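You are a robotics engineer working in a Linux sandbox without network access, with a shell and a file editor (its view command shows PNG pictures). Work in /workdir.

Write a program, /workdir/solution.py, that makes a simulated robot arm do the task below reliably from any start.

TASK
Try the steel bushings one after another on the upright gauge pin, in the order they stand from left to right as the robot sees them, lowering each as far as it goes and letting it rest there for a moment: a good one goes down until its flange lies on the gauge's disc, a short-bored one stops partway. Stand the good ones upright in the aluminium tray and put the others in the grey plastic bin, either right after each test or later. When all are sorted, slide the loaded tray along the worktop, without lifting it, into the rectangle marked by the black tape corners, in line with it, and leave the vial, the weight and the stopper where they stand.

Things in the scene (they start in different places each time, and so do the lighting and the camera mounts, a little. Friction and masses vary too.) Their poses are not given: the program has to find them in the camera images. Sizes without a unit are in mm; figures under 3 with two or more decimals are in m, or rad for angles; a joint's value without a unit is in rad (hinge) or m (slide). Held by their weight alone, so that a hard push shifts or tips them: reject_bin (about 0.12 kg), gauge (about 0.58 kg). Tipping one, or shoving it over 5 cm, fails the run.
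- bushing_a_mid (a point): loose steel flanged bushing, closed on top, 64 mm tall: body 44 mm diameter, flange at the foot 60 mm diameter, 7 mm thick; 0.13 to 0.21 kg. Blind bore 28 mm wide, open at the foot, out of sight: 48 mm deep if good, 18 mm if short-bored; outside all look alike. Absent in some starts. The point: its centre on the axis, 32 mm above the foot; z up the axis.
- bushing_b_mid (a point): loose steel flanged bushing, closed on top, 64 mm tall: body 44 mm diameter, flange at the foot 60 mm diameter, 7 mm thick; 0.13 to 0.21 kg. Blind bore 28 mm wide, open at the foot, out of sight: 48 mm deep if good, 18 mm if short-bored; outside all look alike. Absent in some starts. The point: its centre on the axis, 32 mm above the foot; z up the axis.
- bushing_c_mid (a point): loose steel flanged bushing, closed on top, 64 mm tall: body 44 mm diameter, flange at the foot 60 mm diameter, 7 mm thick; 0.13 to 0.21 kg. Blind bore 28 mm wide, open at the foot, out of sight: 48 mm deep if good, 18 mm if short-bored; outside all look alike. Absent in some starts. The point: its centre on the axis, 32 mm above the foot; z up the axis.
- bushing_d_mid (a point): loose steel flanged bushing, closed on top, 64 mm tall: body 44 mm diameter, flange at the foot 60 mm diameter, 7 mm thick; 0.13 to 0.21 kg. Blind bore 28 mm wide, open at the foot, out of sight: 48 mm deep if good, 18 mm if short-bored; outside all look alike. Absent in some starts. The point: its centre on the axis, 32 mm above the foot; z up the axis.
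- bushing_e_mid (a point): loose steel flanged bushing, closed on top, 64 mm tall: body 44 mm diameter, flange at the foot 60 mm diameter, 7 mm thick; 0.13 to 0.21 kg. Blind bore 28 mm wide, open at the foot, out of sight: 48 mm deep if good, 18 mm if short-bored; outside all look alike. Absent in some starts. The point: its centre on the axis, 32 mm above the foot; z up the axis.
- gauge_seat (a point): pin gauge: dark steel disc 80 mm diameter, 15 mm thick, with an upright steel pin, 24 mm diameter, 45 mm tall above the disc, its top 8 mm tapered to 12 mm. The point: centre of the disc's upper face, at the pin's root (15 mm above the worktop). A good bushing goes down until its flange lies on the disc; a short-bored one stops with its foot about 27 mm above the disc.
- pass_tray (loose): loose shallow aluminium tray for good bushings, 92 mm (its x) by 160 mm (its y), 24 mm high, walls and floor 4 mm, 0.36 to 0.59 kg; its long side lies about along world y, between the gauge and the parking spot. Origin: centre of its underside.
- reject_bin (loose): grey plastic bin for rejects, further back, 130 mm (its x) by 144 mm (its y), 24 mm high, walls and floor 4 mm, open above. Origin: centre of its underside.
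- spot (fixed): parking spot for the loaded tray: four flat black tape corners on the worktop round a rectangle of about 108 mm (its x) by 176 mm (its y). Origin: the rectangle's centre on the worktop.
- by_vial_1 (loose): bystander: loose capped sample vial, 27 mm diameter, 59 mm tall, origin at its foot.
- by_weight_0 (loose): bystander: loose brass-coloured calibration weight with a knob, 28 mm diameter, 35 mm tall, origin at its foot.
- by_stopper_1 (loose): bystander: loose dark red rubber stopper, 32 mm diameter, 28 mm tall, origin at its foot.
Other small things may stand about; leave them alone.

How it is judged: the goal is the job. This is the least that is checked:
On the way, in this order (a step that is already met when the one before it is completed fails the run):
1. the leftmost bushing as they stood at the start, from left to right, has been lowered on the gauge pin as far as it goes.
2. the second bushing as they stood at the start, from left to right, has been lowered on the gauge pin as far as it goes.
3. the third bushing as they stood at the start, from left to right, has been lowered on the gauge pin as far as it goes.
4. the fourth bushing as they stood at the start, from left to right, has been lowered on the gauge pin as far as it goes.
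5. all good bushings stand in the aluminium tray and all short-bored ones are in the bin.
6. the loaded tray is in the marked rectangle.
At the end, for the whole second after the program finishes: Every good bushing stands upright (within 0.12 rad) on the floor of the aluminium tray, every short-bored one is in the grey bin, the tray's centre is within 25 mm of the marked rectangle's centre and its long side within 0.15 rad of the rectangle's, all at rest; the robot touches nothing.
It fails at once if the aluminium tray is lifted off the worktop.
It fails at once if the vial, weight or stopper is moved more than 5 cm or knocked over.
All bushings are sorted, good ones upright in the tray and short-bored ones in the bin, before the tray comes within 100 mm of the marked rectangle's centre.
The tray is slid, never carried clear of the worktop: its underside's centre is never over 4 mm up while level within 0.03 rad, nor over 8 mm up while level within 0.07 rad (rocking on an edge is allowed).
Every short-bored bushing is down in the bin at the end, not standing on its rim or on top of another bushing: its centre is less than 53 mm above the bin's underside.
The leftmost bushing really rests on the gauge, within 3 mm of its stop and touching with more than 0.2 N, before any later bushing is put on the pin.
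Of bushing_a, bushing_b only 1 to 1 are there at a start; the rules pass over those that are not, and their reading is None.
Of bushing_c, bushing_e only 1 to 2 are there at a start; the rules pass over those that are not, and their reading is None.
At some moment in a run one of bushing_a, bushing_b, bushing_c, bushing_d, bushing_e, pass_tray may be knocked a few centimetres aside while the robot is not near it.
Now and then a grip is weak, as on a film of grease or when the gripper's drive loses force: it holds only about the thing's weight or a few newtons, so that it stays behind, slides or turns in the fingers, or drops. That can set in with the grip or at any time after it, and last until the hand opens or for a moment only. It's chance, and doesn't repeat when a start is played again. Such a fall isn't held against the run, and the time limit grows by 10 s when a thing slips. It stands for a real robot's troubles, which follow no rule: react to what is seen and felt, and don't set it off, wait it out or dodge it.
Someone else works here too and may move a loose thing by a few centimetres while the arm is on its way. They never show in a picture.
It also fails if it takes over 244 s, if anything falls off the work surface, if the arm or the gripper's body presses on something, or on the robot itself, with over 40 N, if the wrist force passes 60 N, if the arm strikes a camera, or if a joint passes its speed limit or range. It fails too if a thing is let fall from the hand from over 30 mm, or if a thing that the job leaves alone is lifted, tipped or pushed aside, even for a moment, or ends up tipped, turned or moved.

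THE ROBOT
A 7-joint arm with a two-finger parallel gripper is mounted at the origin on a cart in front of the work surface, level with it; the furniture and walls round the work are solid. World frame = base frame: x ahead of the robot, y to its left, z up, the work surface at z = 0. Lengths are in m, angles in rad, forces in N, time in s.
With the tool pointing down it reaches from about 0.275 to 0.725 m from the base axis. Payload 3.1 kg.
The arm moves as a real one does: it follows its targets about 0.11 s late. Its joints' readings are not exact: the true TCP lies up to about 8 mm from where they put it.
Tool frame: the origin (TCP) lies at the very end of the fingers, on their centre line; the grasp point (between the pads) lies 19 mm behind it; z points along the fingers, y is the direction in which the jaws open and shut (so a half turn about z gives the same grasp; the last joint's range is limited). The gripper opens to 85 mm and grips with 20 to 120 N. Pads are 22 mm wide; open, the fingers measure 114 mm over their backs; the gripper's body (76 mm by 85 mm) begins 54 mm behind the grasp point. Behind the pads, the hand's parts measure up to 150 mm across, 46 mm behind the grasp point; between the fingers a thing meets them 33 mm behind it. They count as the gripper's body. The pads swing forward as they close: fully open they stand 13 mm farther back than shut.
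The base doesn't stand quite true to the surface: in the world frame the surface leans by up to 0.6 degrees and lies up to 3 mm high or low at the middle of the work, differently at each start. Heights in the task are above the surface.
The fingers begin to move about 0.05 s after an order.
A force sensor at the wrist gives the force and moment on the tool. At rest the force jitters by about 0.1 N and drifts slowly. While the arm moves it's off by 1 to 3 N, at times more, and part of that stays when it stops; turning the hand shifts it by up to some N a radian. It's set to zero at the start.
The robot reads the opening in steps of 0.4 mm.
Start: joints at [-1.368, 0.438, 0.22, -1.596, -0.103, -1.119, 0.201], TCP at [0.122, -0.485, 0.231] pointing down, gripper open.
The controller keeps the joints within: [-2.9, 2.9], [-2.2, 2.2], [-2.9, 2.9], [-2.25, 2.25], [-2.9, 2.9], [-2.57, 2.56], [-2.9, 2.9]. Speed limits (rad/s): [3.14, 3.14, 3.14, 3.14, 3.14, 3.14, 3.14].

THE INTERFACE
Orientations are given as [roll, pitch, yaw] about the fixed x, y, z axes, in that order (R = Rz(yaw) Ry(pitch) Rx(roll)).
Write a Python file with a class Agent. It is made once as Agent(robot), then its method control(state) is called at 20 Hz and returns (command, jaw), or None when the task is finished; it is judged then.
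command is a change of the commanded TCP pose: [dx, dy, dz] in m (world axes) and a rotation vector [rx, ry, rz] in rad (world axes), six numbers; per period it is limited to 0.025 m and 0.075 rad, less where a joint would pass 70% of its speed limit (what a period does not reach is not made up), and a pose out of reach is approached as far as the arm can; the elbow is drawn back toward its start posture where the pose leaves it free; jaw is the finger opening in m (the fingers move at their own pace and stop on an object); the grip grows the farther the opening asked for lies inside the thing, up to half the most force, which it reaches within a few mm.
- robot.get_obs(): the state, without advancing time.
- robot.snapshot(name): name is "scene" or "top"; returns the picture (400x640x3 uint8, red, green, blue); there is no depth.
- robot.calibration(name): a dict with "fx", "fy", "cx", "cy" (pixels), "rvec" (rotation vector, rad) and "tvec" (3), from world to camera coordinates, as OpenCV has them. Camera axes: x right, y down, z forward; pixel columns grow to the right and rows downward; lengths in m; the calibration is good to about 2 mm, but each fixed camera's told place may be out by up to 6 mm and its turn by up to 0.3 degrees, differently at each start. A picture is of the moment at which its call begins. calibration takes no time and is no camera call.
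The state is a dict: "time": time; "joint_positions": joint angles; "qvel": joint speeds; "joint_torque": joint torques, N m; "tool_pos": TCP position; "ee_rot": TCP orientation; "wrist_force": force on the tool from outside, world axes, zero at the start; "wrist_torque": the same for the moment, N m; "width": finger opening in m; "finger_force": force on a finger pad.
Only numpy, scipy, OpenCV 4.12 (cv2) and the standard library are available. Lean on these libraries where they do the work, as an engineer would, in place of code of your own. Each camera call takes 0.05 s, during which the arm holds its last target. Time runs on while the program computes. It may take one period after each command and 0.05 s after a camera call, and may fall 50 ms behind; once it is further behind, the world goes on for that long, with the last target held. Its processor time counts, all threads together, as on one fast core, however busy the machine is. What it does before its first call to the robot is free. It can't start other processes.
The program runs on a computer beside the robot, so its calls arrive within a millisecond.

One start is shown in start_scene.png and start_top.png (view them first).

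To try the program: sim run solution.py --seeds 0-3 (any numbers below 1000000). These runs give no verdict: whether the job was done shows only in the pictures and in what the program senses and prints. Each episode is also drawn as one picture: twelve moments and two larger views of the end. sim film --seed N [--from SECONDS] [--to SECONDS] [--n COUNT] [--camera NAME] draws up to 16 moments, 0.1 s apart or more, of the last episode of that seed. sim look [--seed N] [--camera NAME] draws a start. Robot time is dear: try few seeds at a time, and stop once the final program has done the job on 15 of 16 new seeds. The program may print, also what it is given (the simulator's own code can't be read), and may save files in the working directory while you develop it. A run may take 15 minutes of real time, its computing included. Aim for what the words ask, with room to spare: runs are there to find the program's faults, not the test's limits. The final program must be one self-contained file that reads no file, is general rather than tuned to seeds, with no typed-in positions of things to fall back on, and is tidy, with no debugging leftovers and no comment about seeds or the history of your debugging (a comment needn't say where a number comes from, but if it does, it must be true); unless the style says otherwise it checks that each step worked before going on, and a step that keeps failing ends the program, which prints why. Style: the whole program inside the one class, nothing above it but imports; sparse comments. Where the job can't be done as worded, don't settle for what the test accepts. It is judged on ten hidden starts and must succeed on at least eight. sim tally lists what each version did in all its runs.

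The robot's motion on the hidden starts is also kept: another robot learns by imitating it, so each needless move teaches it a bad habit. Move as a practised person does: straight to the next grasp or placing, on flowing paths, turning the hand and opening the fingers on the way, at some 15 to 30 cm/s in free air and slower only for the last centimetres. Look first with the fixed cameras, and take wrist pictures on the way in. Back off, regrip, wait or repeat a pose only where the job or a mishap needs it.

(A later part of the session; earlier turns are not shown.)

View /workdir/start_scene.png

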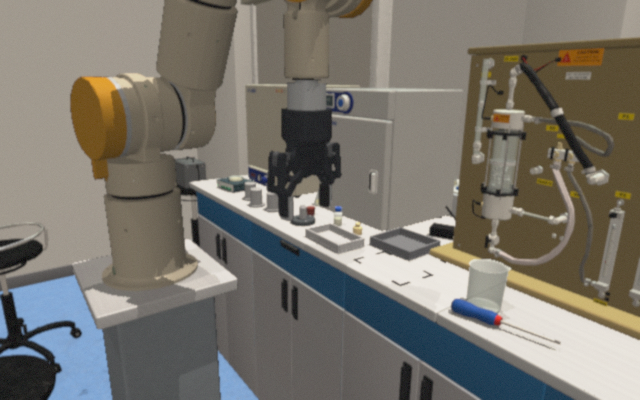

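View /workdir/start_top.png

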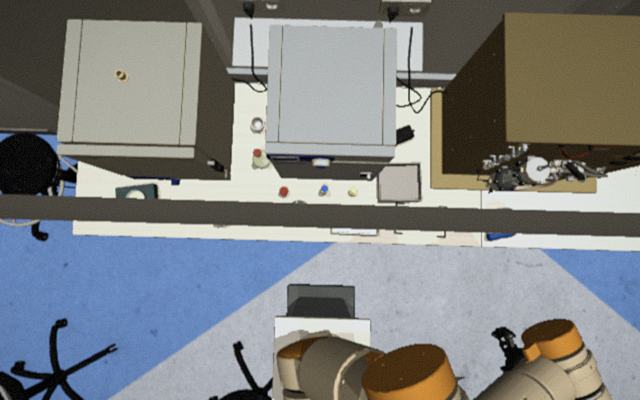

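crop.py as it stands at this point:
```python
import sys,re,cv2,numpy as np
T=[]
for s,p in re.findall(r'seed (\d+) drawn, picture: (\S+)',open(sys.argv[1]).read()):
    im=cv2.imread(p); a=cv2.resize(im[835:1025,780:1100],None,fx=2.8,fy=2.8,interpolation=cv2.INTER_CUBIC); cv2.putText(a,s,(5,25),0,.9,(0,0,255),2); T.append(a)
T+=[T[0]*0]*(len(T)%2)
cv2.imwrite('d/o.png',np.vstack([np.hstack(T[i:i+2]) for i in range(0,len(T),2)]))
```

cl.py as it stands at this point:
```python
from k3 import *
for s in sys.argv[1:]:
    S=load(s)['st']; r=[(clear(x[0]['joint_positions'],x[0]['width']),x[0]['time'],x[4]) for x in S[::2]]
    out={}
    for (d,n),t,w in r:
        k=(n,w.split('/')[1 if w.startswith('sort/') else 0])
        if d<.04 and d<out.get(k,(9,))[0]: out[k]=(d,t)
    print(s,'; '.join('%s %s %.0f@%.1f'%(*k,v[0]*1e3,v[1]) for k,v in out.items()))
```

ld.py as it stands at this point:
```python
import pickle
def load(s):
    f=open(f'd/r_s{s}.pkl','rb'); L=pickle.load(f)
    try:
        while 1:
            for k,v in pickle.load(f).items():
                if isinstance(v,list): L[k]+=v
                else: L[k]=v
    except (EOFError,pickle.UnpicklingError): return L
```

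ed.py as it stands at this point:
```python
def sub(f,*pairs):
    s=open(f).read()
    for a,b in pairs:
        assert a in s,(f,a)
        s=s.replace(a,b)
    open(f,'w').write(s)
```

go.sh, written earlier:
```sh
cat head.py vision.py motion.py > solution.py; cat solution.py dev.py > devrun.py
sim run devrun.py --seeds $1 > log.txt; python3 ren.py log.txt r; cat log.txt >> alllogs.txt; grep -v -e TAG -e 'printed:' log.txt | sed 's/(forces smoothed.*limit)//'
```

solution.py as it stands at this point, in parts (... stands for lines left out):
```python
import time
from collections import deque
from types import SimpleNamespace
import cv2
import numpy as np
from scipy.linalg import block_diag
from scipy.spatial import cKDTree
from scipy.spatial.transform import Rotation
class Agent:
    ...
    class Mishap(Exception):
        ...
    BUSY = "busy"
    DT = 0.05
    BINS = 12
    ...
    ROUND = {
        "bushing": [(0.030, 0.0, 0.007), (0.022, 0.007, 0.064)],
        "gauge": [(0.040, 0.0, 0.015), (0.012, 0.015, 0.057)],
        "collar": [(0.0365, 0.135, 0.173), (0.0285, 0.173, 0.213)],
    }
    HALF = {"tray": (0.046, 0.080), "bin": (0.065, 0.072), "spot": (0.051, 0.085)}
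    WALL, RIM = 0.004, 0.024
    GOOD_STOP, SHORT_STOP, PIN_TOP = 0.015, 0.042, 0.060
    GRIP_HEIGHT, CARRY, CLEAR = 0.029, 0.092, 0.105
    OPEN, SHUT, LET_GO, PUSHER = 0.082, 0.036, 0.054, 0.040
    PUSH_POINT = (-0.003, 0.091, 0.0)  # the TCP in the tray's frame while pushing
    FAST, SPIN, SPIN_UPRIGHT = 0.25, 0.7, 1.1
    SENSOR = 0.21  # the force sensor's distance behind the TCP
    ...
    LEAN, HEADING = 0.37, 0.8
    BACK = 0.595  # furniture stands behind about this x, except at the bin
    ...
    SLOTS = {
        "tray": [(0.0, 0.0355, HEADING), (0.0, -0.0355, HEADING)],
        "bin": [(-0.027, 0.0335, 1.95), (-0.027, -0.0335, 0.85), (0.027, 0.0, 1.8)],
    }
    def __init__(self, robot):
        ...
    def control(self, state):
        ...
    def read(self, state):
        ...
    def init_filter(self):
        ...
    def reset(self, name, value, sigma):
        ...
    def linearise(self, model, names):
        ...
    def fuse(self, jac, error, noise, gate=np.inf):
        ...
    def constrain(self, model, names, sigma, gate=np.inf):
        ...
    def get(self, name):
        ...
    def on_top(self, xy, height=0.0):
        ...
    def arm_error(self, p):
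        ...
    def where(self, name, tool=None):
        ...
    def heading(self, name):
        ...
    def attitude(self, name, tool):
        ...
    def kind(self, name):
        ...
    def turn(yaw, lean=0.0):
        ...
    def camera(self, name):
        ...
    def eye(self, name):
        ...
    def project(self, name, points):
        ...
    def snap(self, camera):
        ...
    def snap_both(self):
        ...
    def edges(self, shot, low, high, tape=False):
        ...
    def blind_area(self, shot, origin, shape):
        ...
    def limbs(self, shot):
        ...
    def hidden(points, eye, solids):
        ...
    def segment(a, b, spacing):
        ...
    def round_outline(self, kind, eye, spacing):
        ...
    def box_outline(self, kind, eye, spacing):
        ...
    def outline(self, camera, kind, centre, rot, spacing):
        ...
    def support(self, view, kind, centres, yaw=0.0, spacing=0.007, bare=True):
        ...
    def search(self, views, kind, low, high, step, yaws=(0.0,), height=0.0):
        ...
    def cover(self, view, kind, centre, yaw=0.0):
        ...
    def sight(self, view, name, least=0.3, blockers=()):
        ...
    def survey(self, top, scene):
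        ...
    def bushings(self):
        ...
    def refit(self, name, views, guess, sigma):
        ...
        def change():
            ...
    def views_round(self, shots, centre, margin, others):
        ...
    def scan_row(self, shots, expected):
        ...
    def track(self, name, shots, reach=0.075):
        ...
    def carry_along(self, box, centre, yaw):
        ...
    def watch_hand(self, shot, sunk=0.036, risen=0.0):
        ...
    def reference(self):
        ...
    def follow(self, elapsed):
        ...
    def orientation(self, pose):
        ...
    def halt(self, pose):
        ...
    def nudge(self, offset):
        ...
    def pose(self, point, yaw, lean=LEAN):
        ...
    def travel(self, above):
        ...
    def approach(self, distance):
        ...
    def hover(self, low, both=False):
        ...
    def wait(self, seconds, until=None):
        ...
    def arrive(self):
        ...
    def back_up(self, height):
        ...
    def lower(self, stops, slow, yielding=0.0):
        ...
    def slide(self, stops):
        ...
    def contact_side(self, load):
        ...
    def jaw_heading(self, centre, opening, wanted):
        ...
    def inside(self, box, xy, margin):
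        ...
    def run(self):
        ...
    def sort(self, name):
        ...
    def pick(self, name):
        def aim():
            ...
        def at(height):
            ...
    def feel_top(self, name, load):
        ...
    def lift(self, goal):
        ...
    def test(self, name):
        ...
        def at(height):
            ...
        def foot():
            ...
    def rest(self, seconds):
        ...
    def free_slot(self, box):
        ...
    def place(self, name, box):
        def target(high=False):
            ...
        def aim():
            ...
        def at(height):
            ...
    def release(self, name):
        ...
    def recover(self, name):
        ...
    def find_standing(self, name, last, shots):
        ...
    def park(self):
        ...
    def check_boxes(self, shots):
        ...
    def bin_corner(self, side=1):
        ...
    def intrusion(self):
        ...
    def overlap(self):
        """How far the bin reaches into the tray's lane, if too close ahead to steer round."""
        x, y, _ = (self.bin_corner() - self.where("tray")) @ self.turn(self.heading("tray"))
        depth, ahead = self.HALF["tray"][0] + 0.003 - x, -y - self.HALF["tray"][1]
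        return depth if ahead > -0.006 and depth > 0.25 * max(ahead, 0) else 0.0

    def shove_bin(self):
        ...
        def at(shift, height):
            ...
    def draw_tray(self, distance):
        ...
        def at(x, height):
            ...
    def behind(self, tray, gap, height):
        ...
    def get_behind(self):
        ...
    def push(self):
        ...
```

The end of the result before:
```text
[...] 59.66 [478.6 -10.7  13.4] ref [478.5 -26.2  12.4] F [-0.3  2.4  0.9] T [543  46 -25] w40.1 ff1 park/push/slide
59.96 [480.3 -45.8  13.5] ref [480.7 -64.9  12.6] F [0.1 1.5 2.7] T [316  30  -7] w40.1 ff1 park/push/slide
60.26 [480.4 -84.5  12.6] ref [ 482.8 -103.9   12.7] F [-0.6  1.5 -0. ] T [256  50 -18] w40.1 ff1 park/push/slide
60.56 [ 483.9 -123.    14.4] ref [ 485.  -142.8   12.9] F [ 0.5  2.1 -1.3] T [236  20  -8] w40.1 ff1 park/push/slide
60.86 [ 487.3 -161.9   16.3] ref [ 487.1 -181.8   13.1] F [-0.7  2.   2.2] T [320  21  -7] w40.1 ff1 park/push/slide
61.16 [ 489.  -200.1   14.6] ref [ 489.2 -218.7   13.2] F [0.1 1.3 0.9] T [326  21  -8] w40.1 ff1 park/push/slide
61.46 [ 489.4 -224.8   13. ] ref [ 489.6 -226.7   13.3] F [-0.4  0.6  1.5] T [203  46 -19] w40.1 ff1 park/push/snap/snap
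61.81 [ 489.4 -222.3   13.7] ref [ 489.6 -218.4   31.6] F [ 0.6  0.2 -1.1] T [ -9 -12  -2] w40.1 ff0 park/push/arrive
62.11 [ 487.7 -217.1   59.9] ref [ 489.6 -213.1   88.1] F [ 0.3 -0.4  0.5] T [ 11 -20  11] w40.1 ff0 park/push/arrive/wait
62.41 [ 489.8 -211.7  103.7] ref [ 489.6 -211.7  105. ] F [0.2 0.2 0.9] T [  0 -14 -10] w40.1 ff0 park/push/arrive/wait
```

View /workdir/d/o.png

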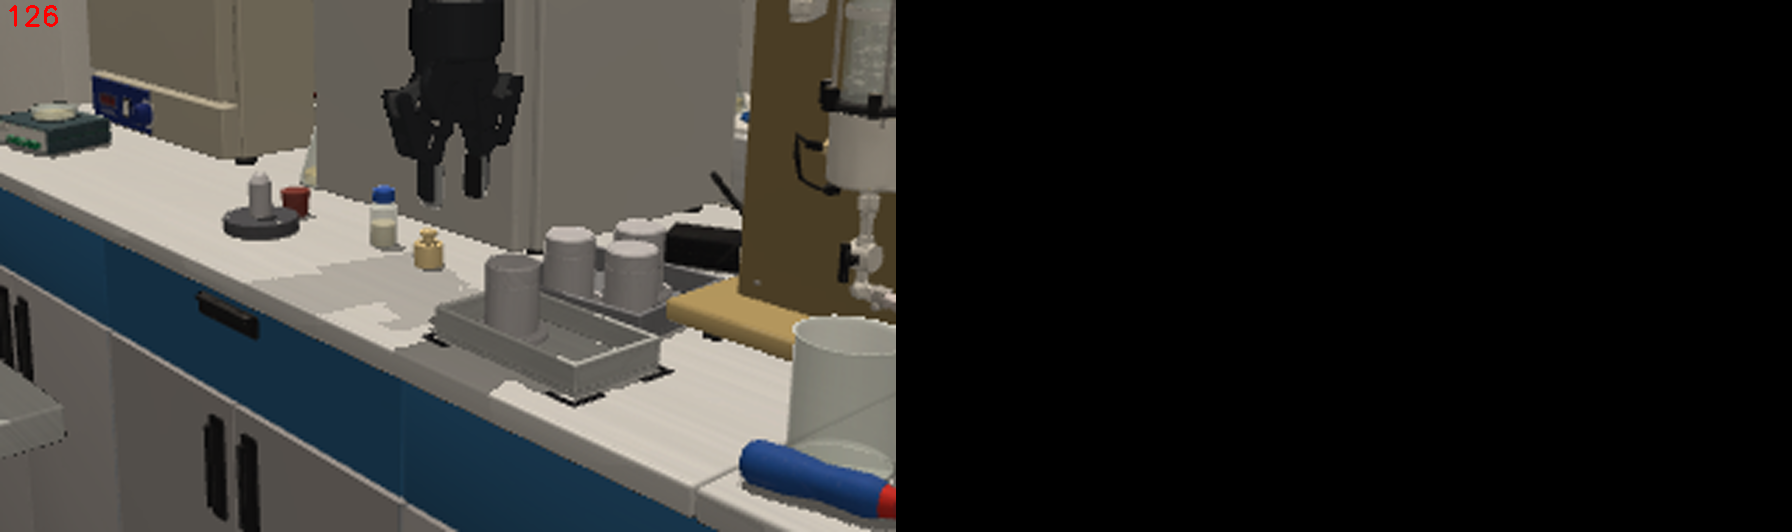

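```bash
cd /workdir; bash go.sh 124,129; python3 crop.py log.txt; python3 cl.py 124 129; python3 - <<'E'
from ld import load
import numpy as np
np.set_printoptions(suppress=True,precision=1,linewidth=200)
for s in (124,129):
  L=load(s)
  for t,sh,m,sl in L['shots']:
    if t>47 and sh.camera=='scene': print(s,'%.1f'%t,*[(n,m[sl[n]][:3]*1e3) for n in('tray','bin','spot')])
  print(max((round(np.linalg.norm(x[0]['wrist_force']),1),x[0]['time'],x[4]) for x in L['st']))
E
```

View /workdir/d/o.png

```text
seed 124: ran (59.95 s, 0.05 s of it while the program computed)
  peaks : {'wrist_N': 28.58, 'joint_speed': 0.57}; upsets: ['pass_tray knocked at 22.2 s']
    10.5 s: bushing 1 is short-bored
    23.6 s: bushing 2 is short-bored
    36.8 s: tray has moved by 57 mm
    36.9 s: bushing 3 is good
    46.6 s: bushing 4 is short-bored
    58.6 s: tray parked, 3 mm and 0.00 rad off
seed 129: ran (70.26 s, 0.06 s of it while the program computed)
  peaks : {'wrist_N': 33.6, 'joint_speed': 0.58}; upsets: ['pass_tray knocked at 51.2 s']
    10.6 s: bushing 1 is short-bored
    23.7 s: bushing 2 is short-bored
    36.9 s: bushing 3 is good
    46.5 s: bushing 4 is short-bored
    53.4 s: tray has moved by 37 mm
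    57.6 s: bin has moved by 23 mm
    57.6 s: drawing the tray clear of the bin
    59.2 s: bushing 3 has moved by 17 mm
    69.0 s: tray parked, 2 mm and 0.01 rad off
seed 124 drawn, picture: /workdir/pics/film_96_124.png
seed 129 drawn, picture: /workdir/pics/film_96_129.png
2 run
124 Hhandle place 31@25.4; Hinc place 20@48.8; Hinc snap_both 25@14.7; Hinc scan_row 24@14.9; Hinc pick 23@15.3; Hhandle pick 27@28.8; Winc place 25@50.5; Winc snap_both 24@50.6; Winc park 19@51.2; Hinc park 16@51.6; Hhandle park 19@51.8
129 Hohandle test 36@20.3; Hinc pick 39@15.4; Hohandle pick 40@18.0; Hhandle pick 37@28.9; Hboard place 32@49.2; Winc place 23@50.6; Winc snap_both 23@50.7; Winc park 19@51.3; Wknob park 25@55.1
124 48.9 ('tray', array([ 419.7, -105.3,   54.9])) ('bin', array([ 614.3, -242.1,  -17.9])) ('spot', array([ 490.8, -309.2,  -60.8]))
124 50.9 ('tray', array([ 419.5, -105.4,   54.9])) ('bin', array([ 614. , -242.2,  -17.9])) ('spot', array([ 490.6, -309.4,  -60.9]))
124 53.2 ('tray', array([ 419.5, -105.4,   54.9])) ('bin', array([ 614. , -242.2,  -17.9])) ('spot', array([ 490.6, -309.4,  -60.9]))
124 57.8 ('tray', array([ 489.4, -307.8,  -63.7])) ('bin', array([ 614.1, -242.2,  -17.9])) ('spot', array([ 490.7, -309.3,  -60.9]))
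(np.float64(33.2), 39.9, 'sort/place/lower')
129 48.8 ('tray', array([471.7, -91.4, -48.7])) ('bin', array([ 612.3, -258.6,  -53.1])) ('spot', array([ 482. , -310.3,   78.9]))
129 50.8 ('tray', array([471.5, -91.4, -48.7])) ('bin', array([ 612. , -258.6,  -53.1])) ('spot', array([ 481.7, -310.4,   78.9]))
129 53.4 ('tray', array([471.5, -91.4, -48.7])) ('bin', array([ 612. , -258.6,  -53.1])) ('spot', array([ 481.7, -310.4,   78.9]))
129 57.5 ('tray', array([ 499. , -127.7,   -4.5])) ('bin', array([ 611.4, -258.7,  -45.8])) ('spot', array([ 481.8, -310.4,   78.9]))
129 59.2 ('tray', array([ 498.5, -129.1,   18.1])) ('bin', array([ 606. , -276.9,  121.6])) ('spot', array([ 482. , -310.5,   78.8]))
129 64.5 ('tray', array([ 472.9, -129.5,   18.1])) ('bin', array([ 606. , -276.8,  121.6])) ('spot', array([ 482. , -310.4,   78.8]))
129 68.1 ('tray', array([ 482.3, -308.4,   79.4])) ('bin', array([ 606.2, -275.6,  124.2])) ('spot', array([ 482.2, -310.5,   78.7]))
(np.float64(35.5), 56.3083, 'park/push/slide/wait')
```

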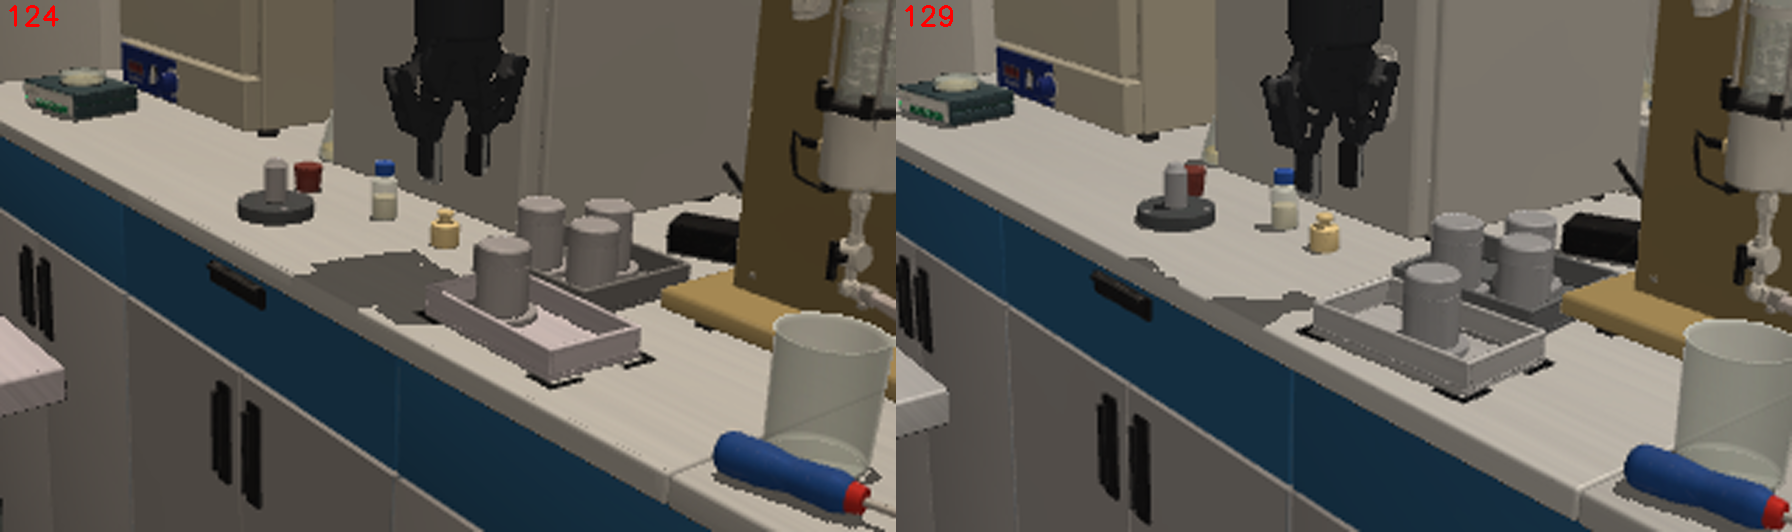

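```bash
cd /workdir; python3 - <<'E'
from ed import sub
sub('motion.py',('self.HALF["tray"][0] + 0.003 - x','self.HALF["tray"][0] + 0.005 - x'),("depth > 0.25 * max(ahead, 0)","depth > 0.12 * max(ahead, 0)"))
E
cat head.py vision.py motion.py > solution.py; awk 'length>120{print FILENAME": "FNR}' solution.py; sed -n '/# ---- the job/,/def recover/p' solution.py; md5sum solution.py; sim run solution.py --seeds 130-135 > g1.txt; sed 's/(forces smoothed.*limit)//' g1.txt; python3 crop.py g1.txt
```

View /workdir/d/o.png

```text
    # ---- the job ----

    def run(self):
        top = yield from self.snap("top")
        # The hand hides the row at the start, so the scene picture is taken as it swings to the front.
        x, y, z, yaw, _ = self.tool
        radius = 0.9 * np.hypot(x, y)
        bearings = np.linspace(np.arctan2(y, x), 0, 7)[1:]
        self.route = [(np.r_[radius * np.cos(b), radius * np.sin(b), z, yaw + 0.07 * k, self.LEAN * k / 10], self.FAST)
                      for k, b in enumerate(bearings, 1)]
        yield from self.wait(3.0, lambda: np.hypot(self.tool[0] - x, self.tool[1] - y) > 0.22)
        for _ in range(3):
            scene = yield from self.snap("scene")
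            if (yield from self.survey(top, scene)):
                yield from self.watch_hand(scene)
                self.row, self.found = [], 0
                yield from self.scan_row([scene, top], 3)
                if len(self.row) >= 3:
                    break
        else:
            raise RuntimeError("cannot find everything the job needs")
        while self.row:
            yield from self.sort(self.row[0])
        yield from self.park()

    def sort(self, name):
        box = None
        for _ in range(6):
            try:
                yield from self.pick(name)
                if box is None:
                    box = yield from self.test(name)
                    print(f"{self.now:.1f} s: {name} is {'good' if box == 'tray' else 'short-bored'}")
                yield from self.place(name, box)
                break
            except self.Mishap as reason:
                print(f"{self.now:.1f} s: trouble with {name}: {reason}")
                yield from self.recover(name)
                if box and self.base[name] == self.WALL and self.inside(box, self.get(name), 0.025):
                    self.placed[box].append(name)
                    break
        else:
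            raise RuntimeError(f"cannot get a lasting hold of {name}")
        shots = yield from self.snap_both()
        yield from self.wait(0.5, lambda: self.width > 0.05)
        self.touching = False
        self.route = [(np.r_[self.trail[-1][:2], max(self.CLEAR, self.trail[-1][2]), self.trail[-1][3:]], 0.2)]
        yield from self.scan_row(shots, len(self.row))

    def pick(self, name):
        def aim():
            wanted = self.SLOTS["bin"][0][2] if self.inside("bin", self.get(name), -0.03) else self.HEADING
            return self.jaw_heading(self.where(name), self.OPEN, wanted)

        def at(height):
            ahead = self.turn(yaw)[:, 1] * 0.019 * np.sin(self.LEAN)
            return self.pose(self.where(name) + (0, 0, height) - ahead, yaw)

        yaw, self.travel_opening = aim(), self.OPEN
        self.lifted = False
        self.travel(at(self.CLEAR))
        if np.linalg.norm((at(0) - self.tool)[:2]) > 0.15:
            # One look before the hand's shadow gets there.
            yield from self.approach(0.09)
            yield from self.track(name, [(yield from self.snap("scene"))])
            yaw = aim()
            self.travel(at(self.CLEAR))
        shots = yield from self.hover(at(0.082), both=True)
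        yield from self.watch_hand(shots[0])
        expected = self.get(name)
        yield from self.track(name, shots)
        if np.linalg.norm(self.get(name) - expected) > 0.008:
            yaw = aim()
        self.jaw = self.OPEN
        for attempt in range(2):
            stops = [(at(0.065), 0.12), (at(0.046), 0.055), (at(self.GRIP_HEIGHT), 0.08)]
            load = yield from self.lower(stops, 0.0)
            if load is None:
                break
            if attempt or not 0.045 < self.where("collar")[2] - self.where(name)[2] < 0.07:
                raise self.Mishap("a finger came down on something")
            self.feel_top(name, load)
            yield from self.back_up(0.012)
        self.jaw = self.SHUT
        yield from self.wait(0.8, lambda: self.squeeze > 15)
        self.touching = True
        yield from self.wait(0.1)
        if not (0.040 < self.width < 0.047 and self.squeeze > 15):
            raise self.Mishap("the grip is not firm")
        self.row = [b for b in self.row if b != name]
        self.holding, self.lifted, self.slipped = True, True, False
        self.reset("held", [0, 0, -self.GRIP_HEIGHT], [0.0005, 0.02, 0.02])
        self.constrain(lambda: ((self.where("held") - self.where(name)) @ self.turn(self.tool[3]))[1:],
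                       ["held", "arm", "worktop", name], [0.001, 0.0003])

    def feel_top(self, name, load):
        """A fingertip that lands on a bushing shows to which side it really stands."""
        print(f"{self.now:.1f} s: a finger landed on {name}; moving over")
        jaws = self.turn(self.tool[3])[:2, 0]
        offset = 0.025 * np.sign(self.contact_side(load) @ jaws)
        if not self.constrain(lambda: np.r_[(self.get(name) - self.where("collar")[:2]) @ jaws - offset],
                              [name, "arm"], [0.003], 3):
            self.reset(name, self.where("collar")[:2] + offset * jaws, [0.006] * 2)

    def lift(self, goal):
        """Sets off with the bushing, but puts it back if the grip fails on the way up."""
        home = self.trail[-1]
        self.travel(goal())
        yield from self.wait(0.2)
        self.touching = False
        yield from self.wait(0.8, lambda: self.squeeze < 15 or np.linalg.norm((self.trail[-1] - home)[:2]) > 0.002)
        if self.squeeze < 15:
            yield from self.lower([(home, 0.04)], home[2] + 0.03)
            raise self.Mishap("the grip is giving way")
        yield from self.watch_hand((yield from self.snap("scene")))
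        if self.slipped:
            self.travel(goal())

    def test(self, name):
        """Lowers the held bushing on the pin and returns the container it belongs in."""
        def at(height):
            return self.pose(self.on_top(self.get("gauge"), height), yaw)

        def foot():
            return self.where("held")[2] - self.where("gauge")[2]

        yaw = self.jaw_heading(self.where("gauge"), self.LET_GO, self.HEADING)
        yield from self.lift(lambda: at(self.CARRY))
        shots = yield from self.hover(at(0.074))
        yield from self.watch_hand(shots[0])
        yield from self.track("gauge", shots)
        for _ in range(6):
            stops = [(at(0.066), 0.06), (at(0.048), 0.03), (at(0.037), 0.02), (at(0.021), 0.04), (at(0.005), 0.018)]
            load = yield from self.lower(stops, at(0.064)[2], 0.0003)
            self.touching = True
            yield from self.rest(0.2)
            shots = yield from self.snap_both()
            # The gauge can only push it up in the fingers, and a clean stop rules that out.
            clean = load is not None and min(abs(foot() - self.GOOD_STOP), abs(foot() - self.SHORT_STOP)) < 0.004
            yield from self.watch_hand(shots[0], 0.0, 0.0 if clean else 0.022)
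            for box, stop in (("tray", self.GOOD_STOP), ("bin", self.SHORT_STOP)):
                if -0.011 < foot() - stop < 0.0085:
                    if self.slipped:
                        raise self.Mishap("it shifted in the fingers, so the test is void")
                    if abs(foot() - stop) > 0.004:
                        self.reset("held", self.get("held"), [0.0005, 0.003, 0.01])
                    self.constrain(lambda: self.where("held") - self.on_top(self.get("gauge"), stop),
                                   ["held", "arm", "worktop", "gauge"], [0.0015, 0.0015, 0.0007])
                    yield from self.rest(0.1)
                    for thing in [box] + self.placed[box]:
                        yield from self.track(thing, shots)
                    yield from self.rest(0.1)
                    return box
            print(f"{self.now:.1f} s: {name} stuck {1000 * foot():.0f} mm up; trying again")
            if load is not None and foot() > 0.05:
                miss = np.clip(0.009 - 0.75 * (self.PIN_TOP - foot()), 0.003, 0.009)
                self.reset("gauge", self.where("held")[:2] + miss * self.contact_side(load), [0.003] * 2)
            yield from self.back_up(at(0.068)[2] - self.trail[-1][2])
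        raise RuntimeError(f"cannot get {name} down the pin")

    def rest(self, seconds):
        """Stays on the stop, easing off to a light load."""
        end = self.now + seconds - 1e-6
        while self.now < end:
            self.nudge([0, 0, 1e-5 * (self.force[2] - 9)])
            yield

    def free_slot(self, box):
        """A free place in a container's frame, a roomier one to pass the rim at, and the jaw heading."""
        limit = np.subtract(self.HALF[box], self.WALL + 0.030)
        grid = np.stack(np.meshgrid(*[np.arange(-h, h, 0.001) for h in limit]), -1).reshape(-1, 2)
        to_wall, to_others = (limit - np.abs(grid)).min(1), np.ones(len(grid))
        for other in self.placed[box]:
            local = (self.where(other) - self.where(box)) @ self.turn(self.heading(box))
            to_others = np.minimum(to_others, np.linalg.norm(grid - local[:2], axis=1))
        room = np.minimum(to_wall, to_others - 0.060).clip(max=0.003)
        slots = np.array(self.SLOTS[box])
        cost = 0.1 * np.linalg.norm(grid[:, None] - slots[:, :2], axis=2) + 0.0007 * np.arange(len(slots))
        cell, slot = np.unravel_index(np.argmax(room[:, None] - cost), cost.shape)
        if room[cell] < -0.008:
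            raise RuntimeError(f"no room left in the {box}")
        room = np.minimum(to_wall, to_others - 0.052).clip(max=0.010)
        entry = np.argmax(room - 0.3 * np.linalg.norm(grid - grid[cell], axis=1))
        return np.c_[grid[[cell, entry]], [0, 0]], slots[slot, 2]

    def place(self, name, box):
        def target(high=False):
            return self.where(box) + self.turn(self.heading(box)) @ slot[int(high)]

        def aim():
            return self.jaw_heading(target(), self.LET_GO, wanted)

        def at(height):
            return self.pose(target(height > 0.017) + (0, 0, height), yaw)

        if self.slipped:
            raise self.Mishap("the grip is giving way")
        slot, wanted = self.free_slot(box)
        yaw = aim()
        yield from self.lift(lambda: at(self.CARRY))
        shots = yield from self.hover(at(0.076))
        yield from self.watch_hand(shots[0])
        yield from self.track(box, shots)
        stops = [(at(0.04), 0.15), (at(0.018), 0.05), (at(0.015), 0.04)]
        for attempt in range(5):
            load = yield from self.lower(stops + [(at(-0.005), 0.02)], at(0.02)[2])
            height = self.where("held")[2] - target()[2]
            # Up to a flange's thickness too high is only trouble next to another bushing.
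            crowded = any(np.linalg.norm(self.where(b) - target()) < 0.067 for b in self.placed[box])
            if height < (0.0085 if crowded and attempt < 2 else 0.015):
                break
            print(f"{self.now:.1f} s: {name} caught {1000 * height:.0f} mm up in the {box}; trying again")
            side = np.zeros(3) if load is None else np.r_[self.contact_side(load), 0]
            on_rim = int(height > 0.017)
            slot[on_rim] -= (0.006 if on_rim else 0.002) * side @ self.turn(self.heading(box))
            yield from self.back_up(0.006)
            if not on_rim:
                # Nudge the neighbour's flange out from under it.
                self.route = [(self.trail[-1] + np.r_[0.012 * side, 0, 0], 0.04)]
                yield from self.wait(0.75, lambda: np.linalg.norm(self.force[:2]) > 10)
            stops = [(at(h), 0.03) for h in (0.018, 0.015) if h < height or h < 0.017]
        else:
            raise RuntimeError(f"cannot set {name} down in the {box}")
        self.constrain(lambda: self.where("held")[2:] - self.where(box)[2] - self.WALL,
                       ["held", "arm", "worktop"], [0.001], 3)
        self.release(name)
        self.placed[box].append(name)

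    def release(self, name):
        self.reset(name, self.where("held")[:2], [0.0015] * 2)
        self.base[name], self.holding, self.touching, self.jaw = self.WALL, False, True, self.LET_GO

    def recover(self, name):
aa18470b2e6ab278221895e204c34ce5  solution.py
seed 130: ran (54.86 s, 0.06 s of it while the program computed)
  peaks : {'wrist_N': 28.43, 'joint_speed': 0.62}; upsets: ['gauge was moved 34 mm at 2.5 s', 'bushing_b knocked at 35.7 s']
  printed:
    8.3 s: gauge has moved by 34 mm
    10.8 s: bushing 1 is short-bored
    23.7 s: bushing 2 is short-bored
    36.8 s: bushing 3 is good
    41.9 s: bin has moved by 15 mm
    41.9 s: pushing the bin out of the tray's way
    53.6 s: tray parked, 2 mm and 0.00 rad off
seed 131: ran (46.66 s, 0.06 s of it while the program computed)
  peaks : {'wrist_N': 20.03, 'joint_speed': 0.59}
  printed:
    11.5 s: bushing 1 is good
    22.4 s: bushing 2 is short-bored
    35.8 s: bushing 3 is good
    45.4 s: tray parked, 5 mm and 0.01 rad off
seed 132: ran (58.05 s)
  peaks : {'wrist_N': 26.63, 'joint_speed': 0.58}
  printed:
    11.3 s: bushing 1 is good
    22.8 s: bushing 2 is good
    34.4 s: bushing 4 is short-bored
    46.1 s: bushing 3 is short-bored
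    56.8 s: tray parked, 4 mm and 0.02 rad off
seed 133: ran (47.6 s, 0.05 s of it while the program computed)
  peaks : {'wrist_N': 28.08, 'joint_speed': 0.56}; upsets: ['gauge was moved 21 mm at 2.5 s']
  printed:
    8.3 s: gauge has moved by 22 mm
    10.8 s: bushing 1 is short-bored
    23.9 s: bushing 2 is short-bored
    37.0 s: bushing 3 is good
    46.3 s: tray parked, 2 mm and 0.00 rad off
seed 134: ran (49.57 s, 0.07 s of it while the program computed)
  peaks : {'wrist_N': 24.63, 'joint_speed': 0.57}; upsets: ['bushing_a was moved 31 mm at 3.9 s', 'bushing_d knocked at 8.2 s']
  printed:
    4.0 s: bushing 1 has moved by 26 mm
    9.4 s: bushing 1 stuck 58 mm up; trying again
    11.0 s: bushing 1 stuck 59 mm up; trying again
    14.5 s: bushing 1 is good
    17.9 s: bushing 2 has moved by 59 mm
    25.9 s: bushing 2 is good
    36.3 s: bushing 3 is short-bored
    48.3 s: tray parked, 4 mm and 0.01 rad off
seed 135: ran (49.5 s)
  peaks : {'wrist_N': 22.59, 'joint_speed': 0.57}; upsets: ['bushing_d knocked at 36.4 s']
  printed:
    9.4 s: bushing 1 stuck 59 mm up; trying again
    11.0 s: bushing 1 stuck 58 mm up; trying again
    14.5 s: bushing 1 is good
    25.9 s: bushing 2 is good
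    36.1 s: bushing 3 is short-bored
    48.2 s: tray parked, 6 mm and 0.01 rad off
seed 130 drawn, picture: /workdir/pics/film_102_130.png
seed 131 drawn, picture: /workdir/pics/film_102_131.png
seed 132 drawn, picture: /workdir/pics/film_102_132.png
seed 133 drawn, picture: /workdir/pics/film_102_133.png
seed 134 drawn, picture: /workdir/pics/film_102_134.png
seed 135 drawn, picture: /workdir/pics/film_102_135.png
6 run
```

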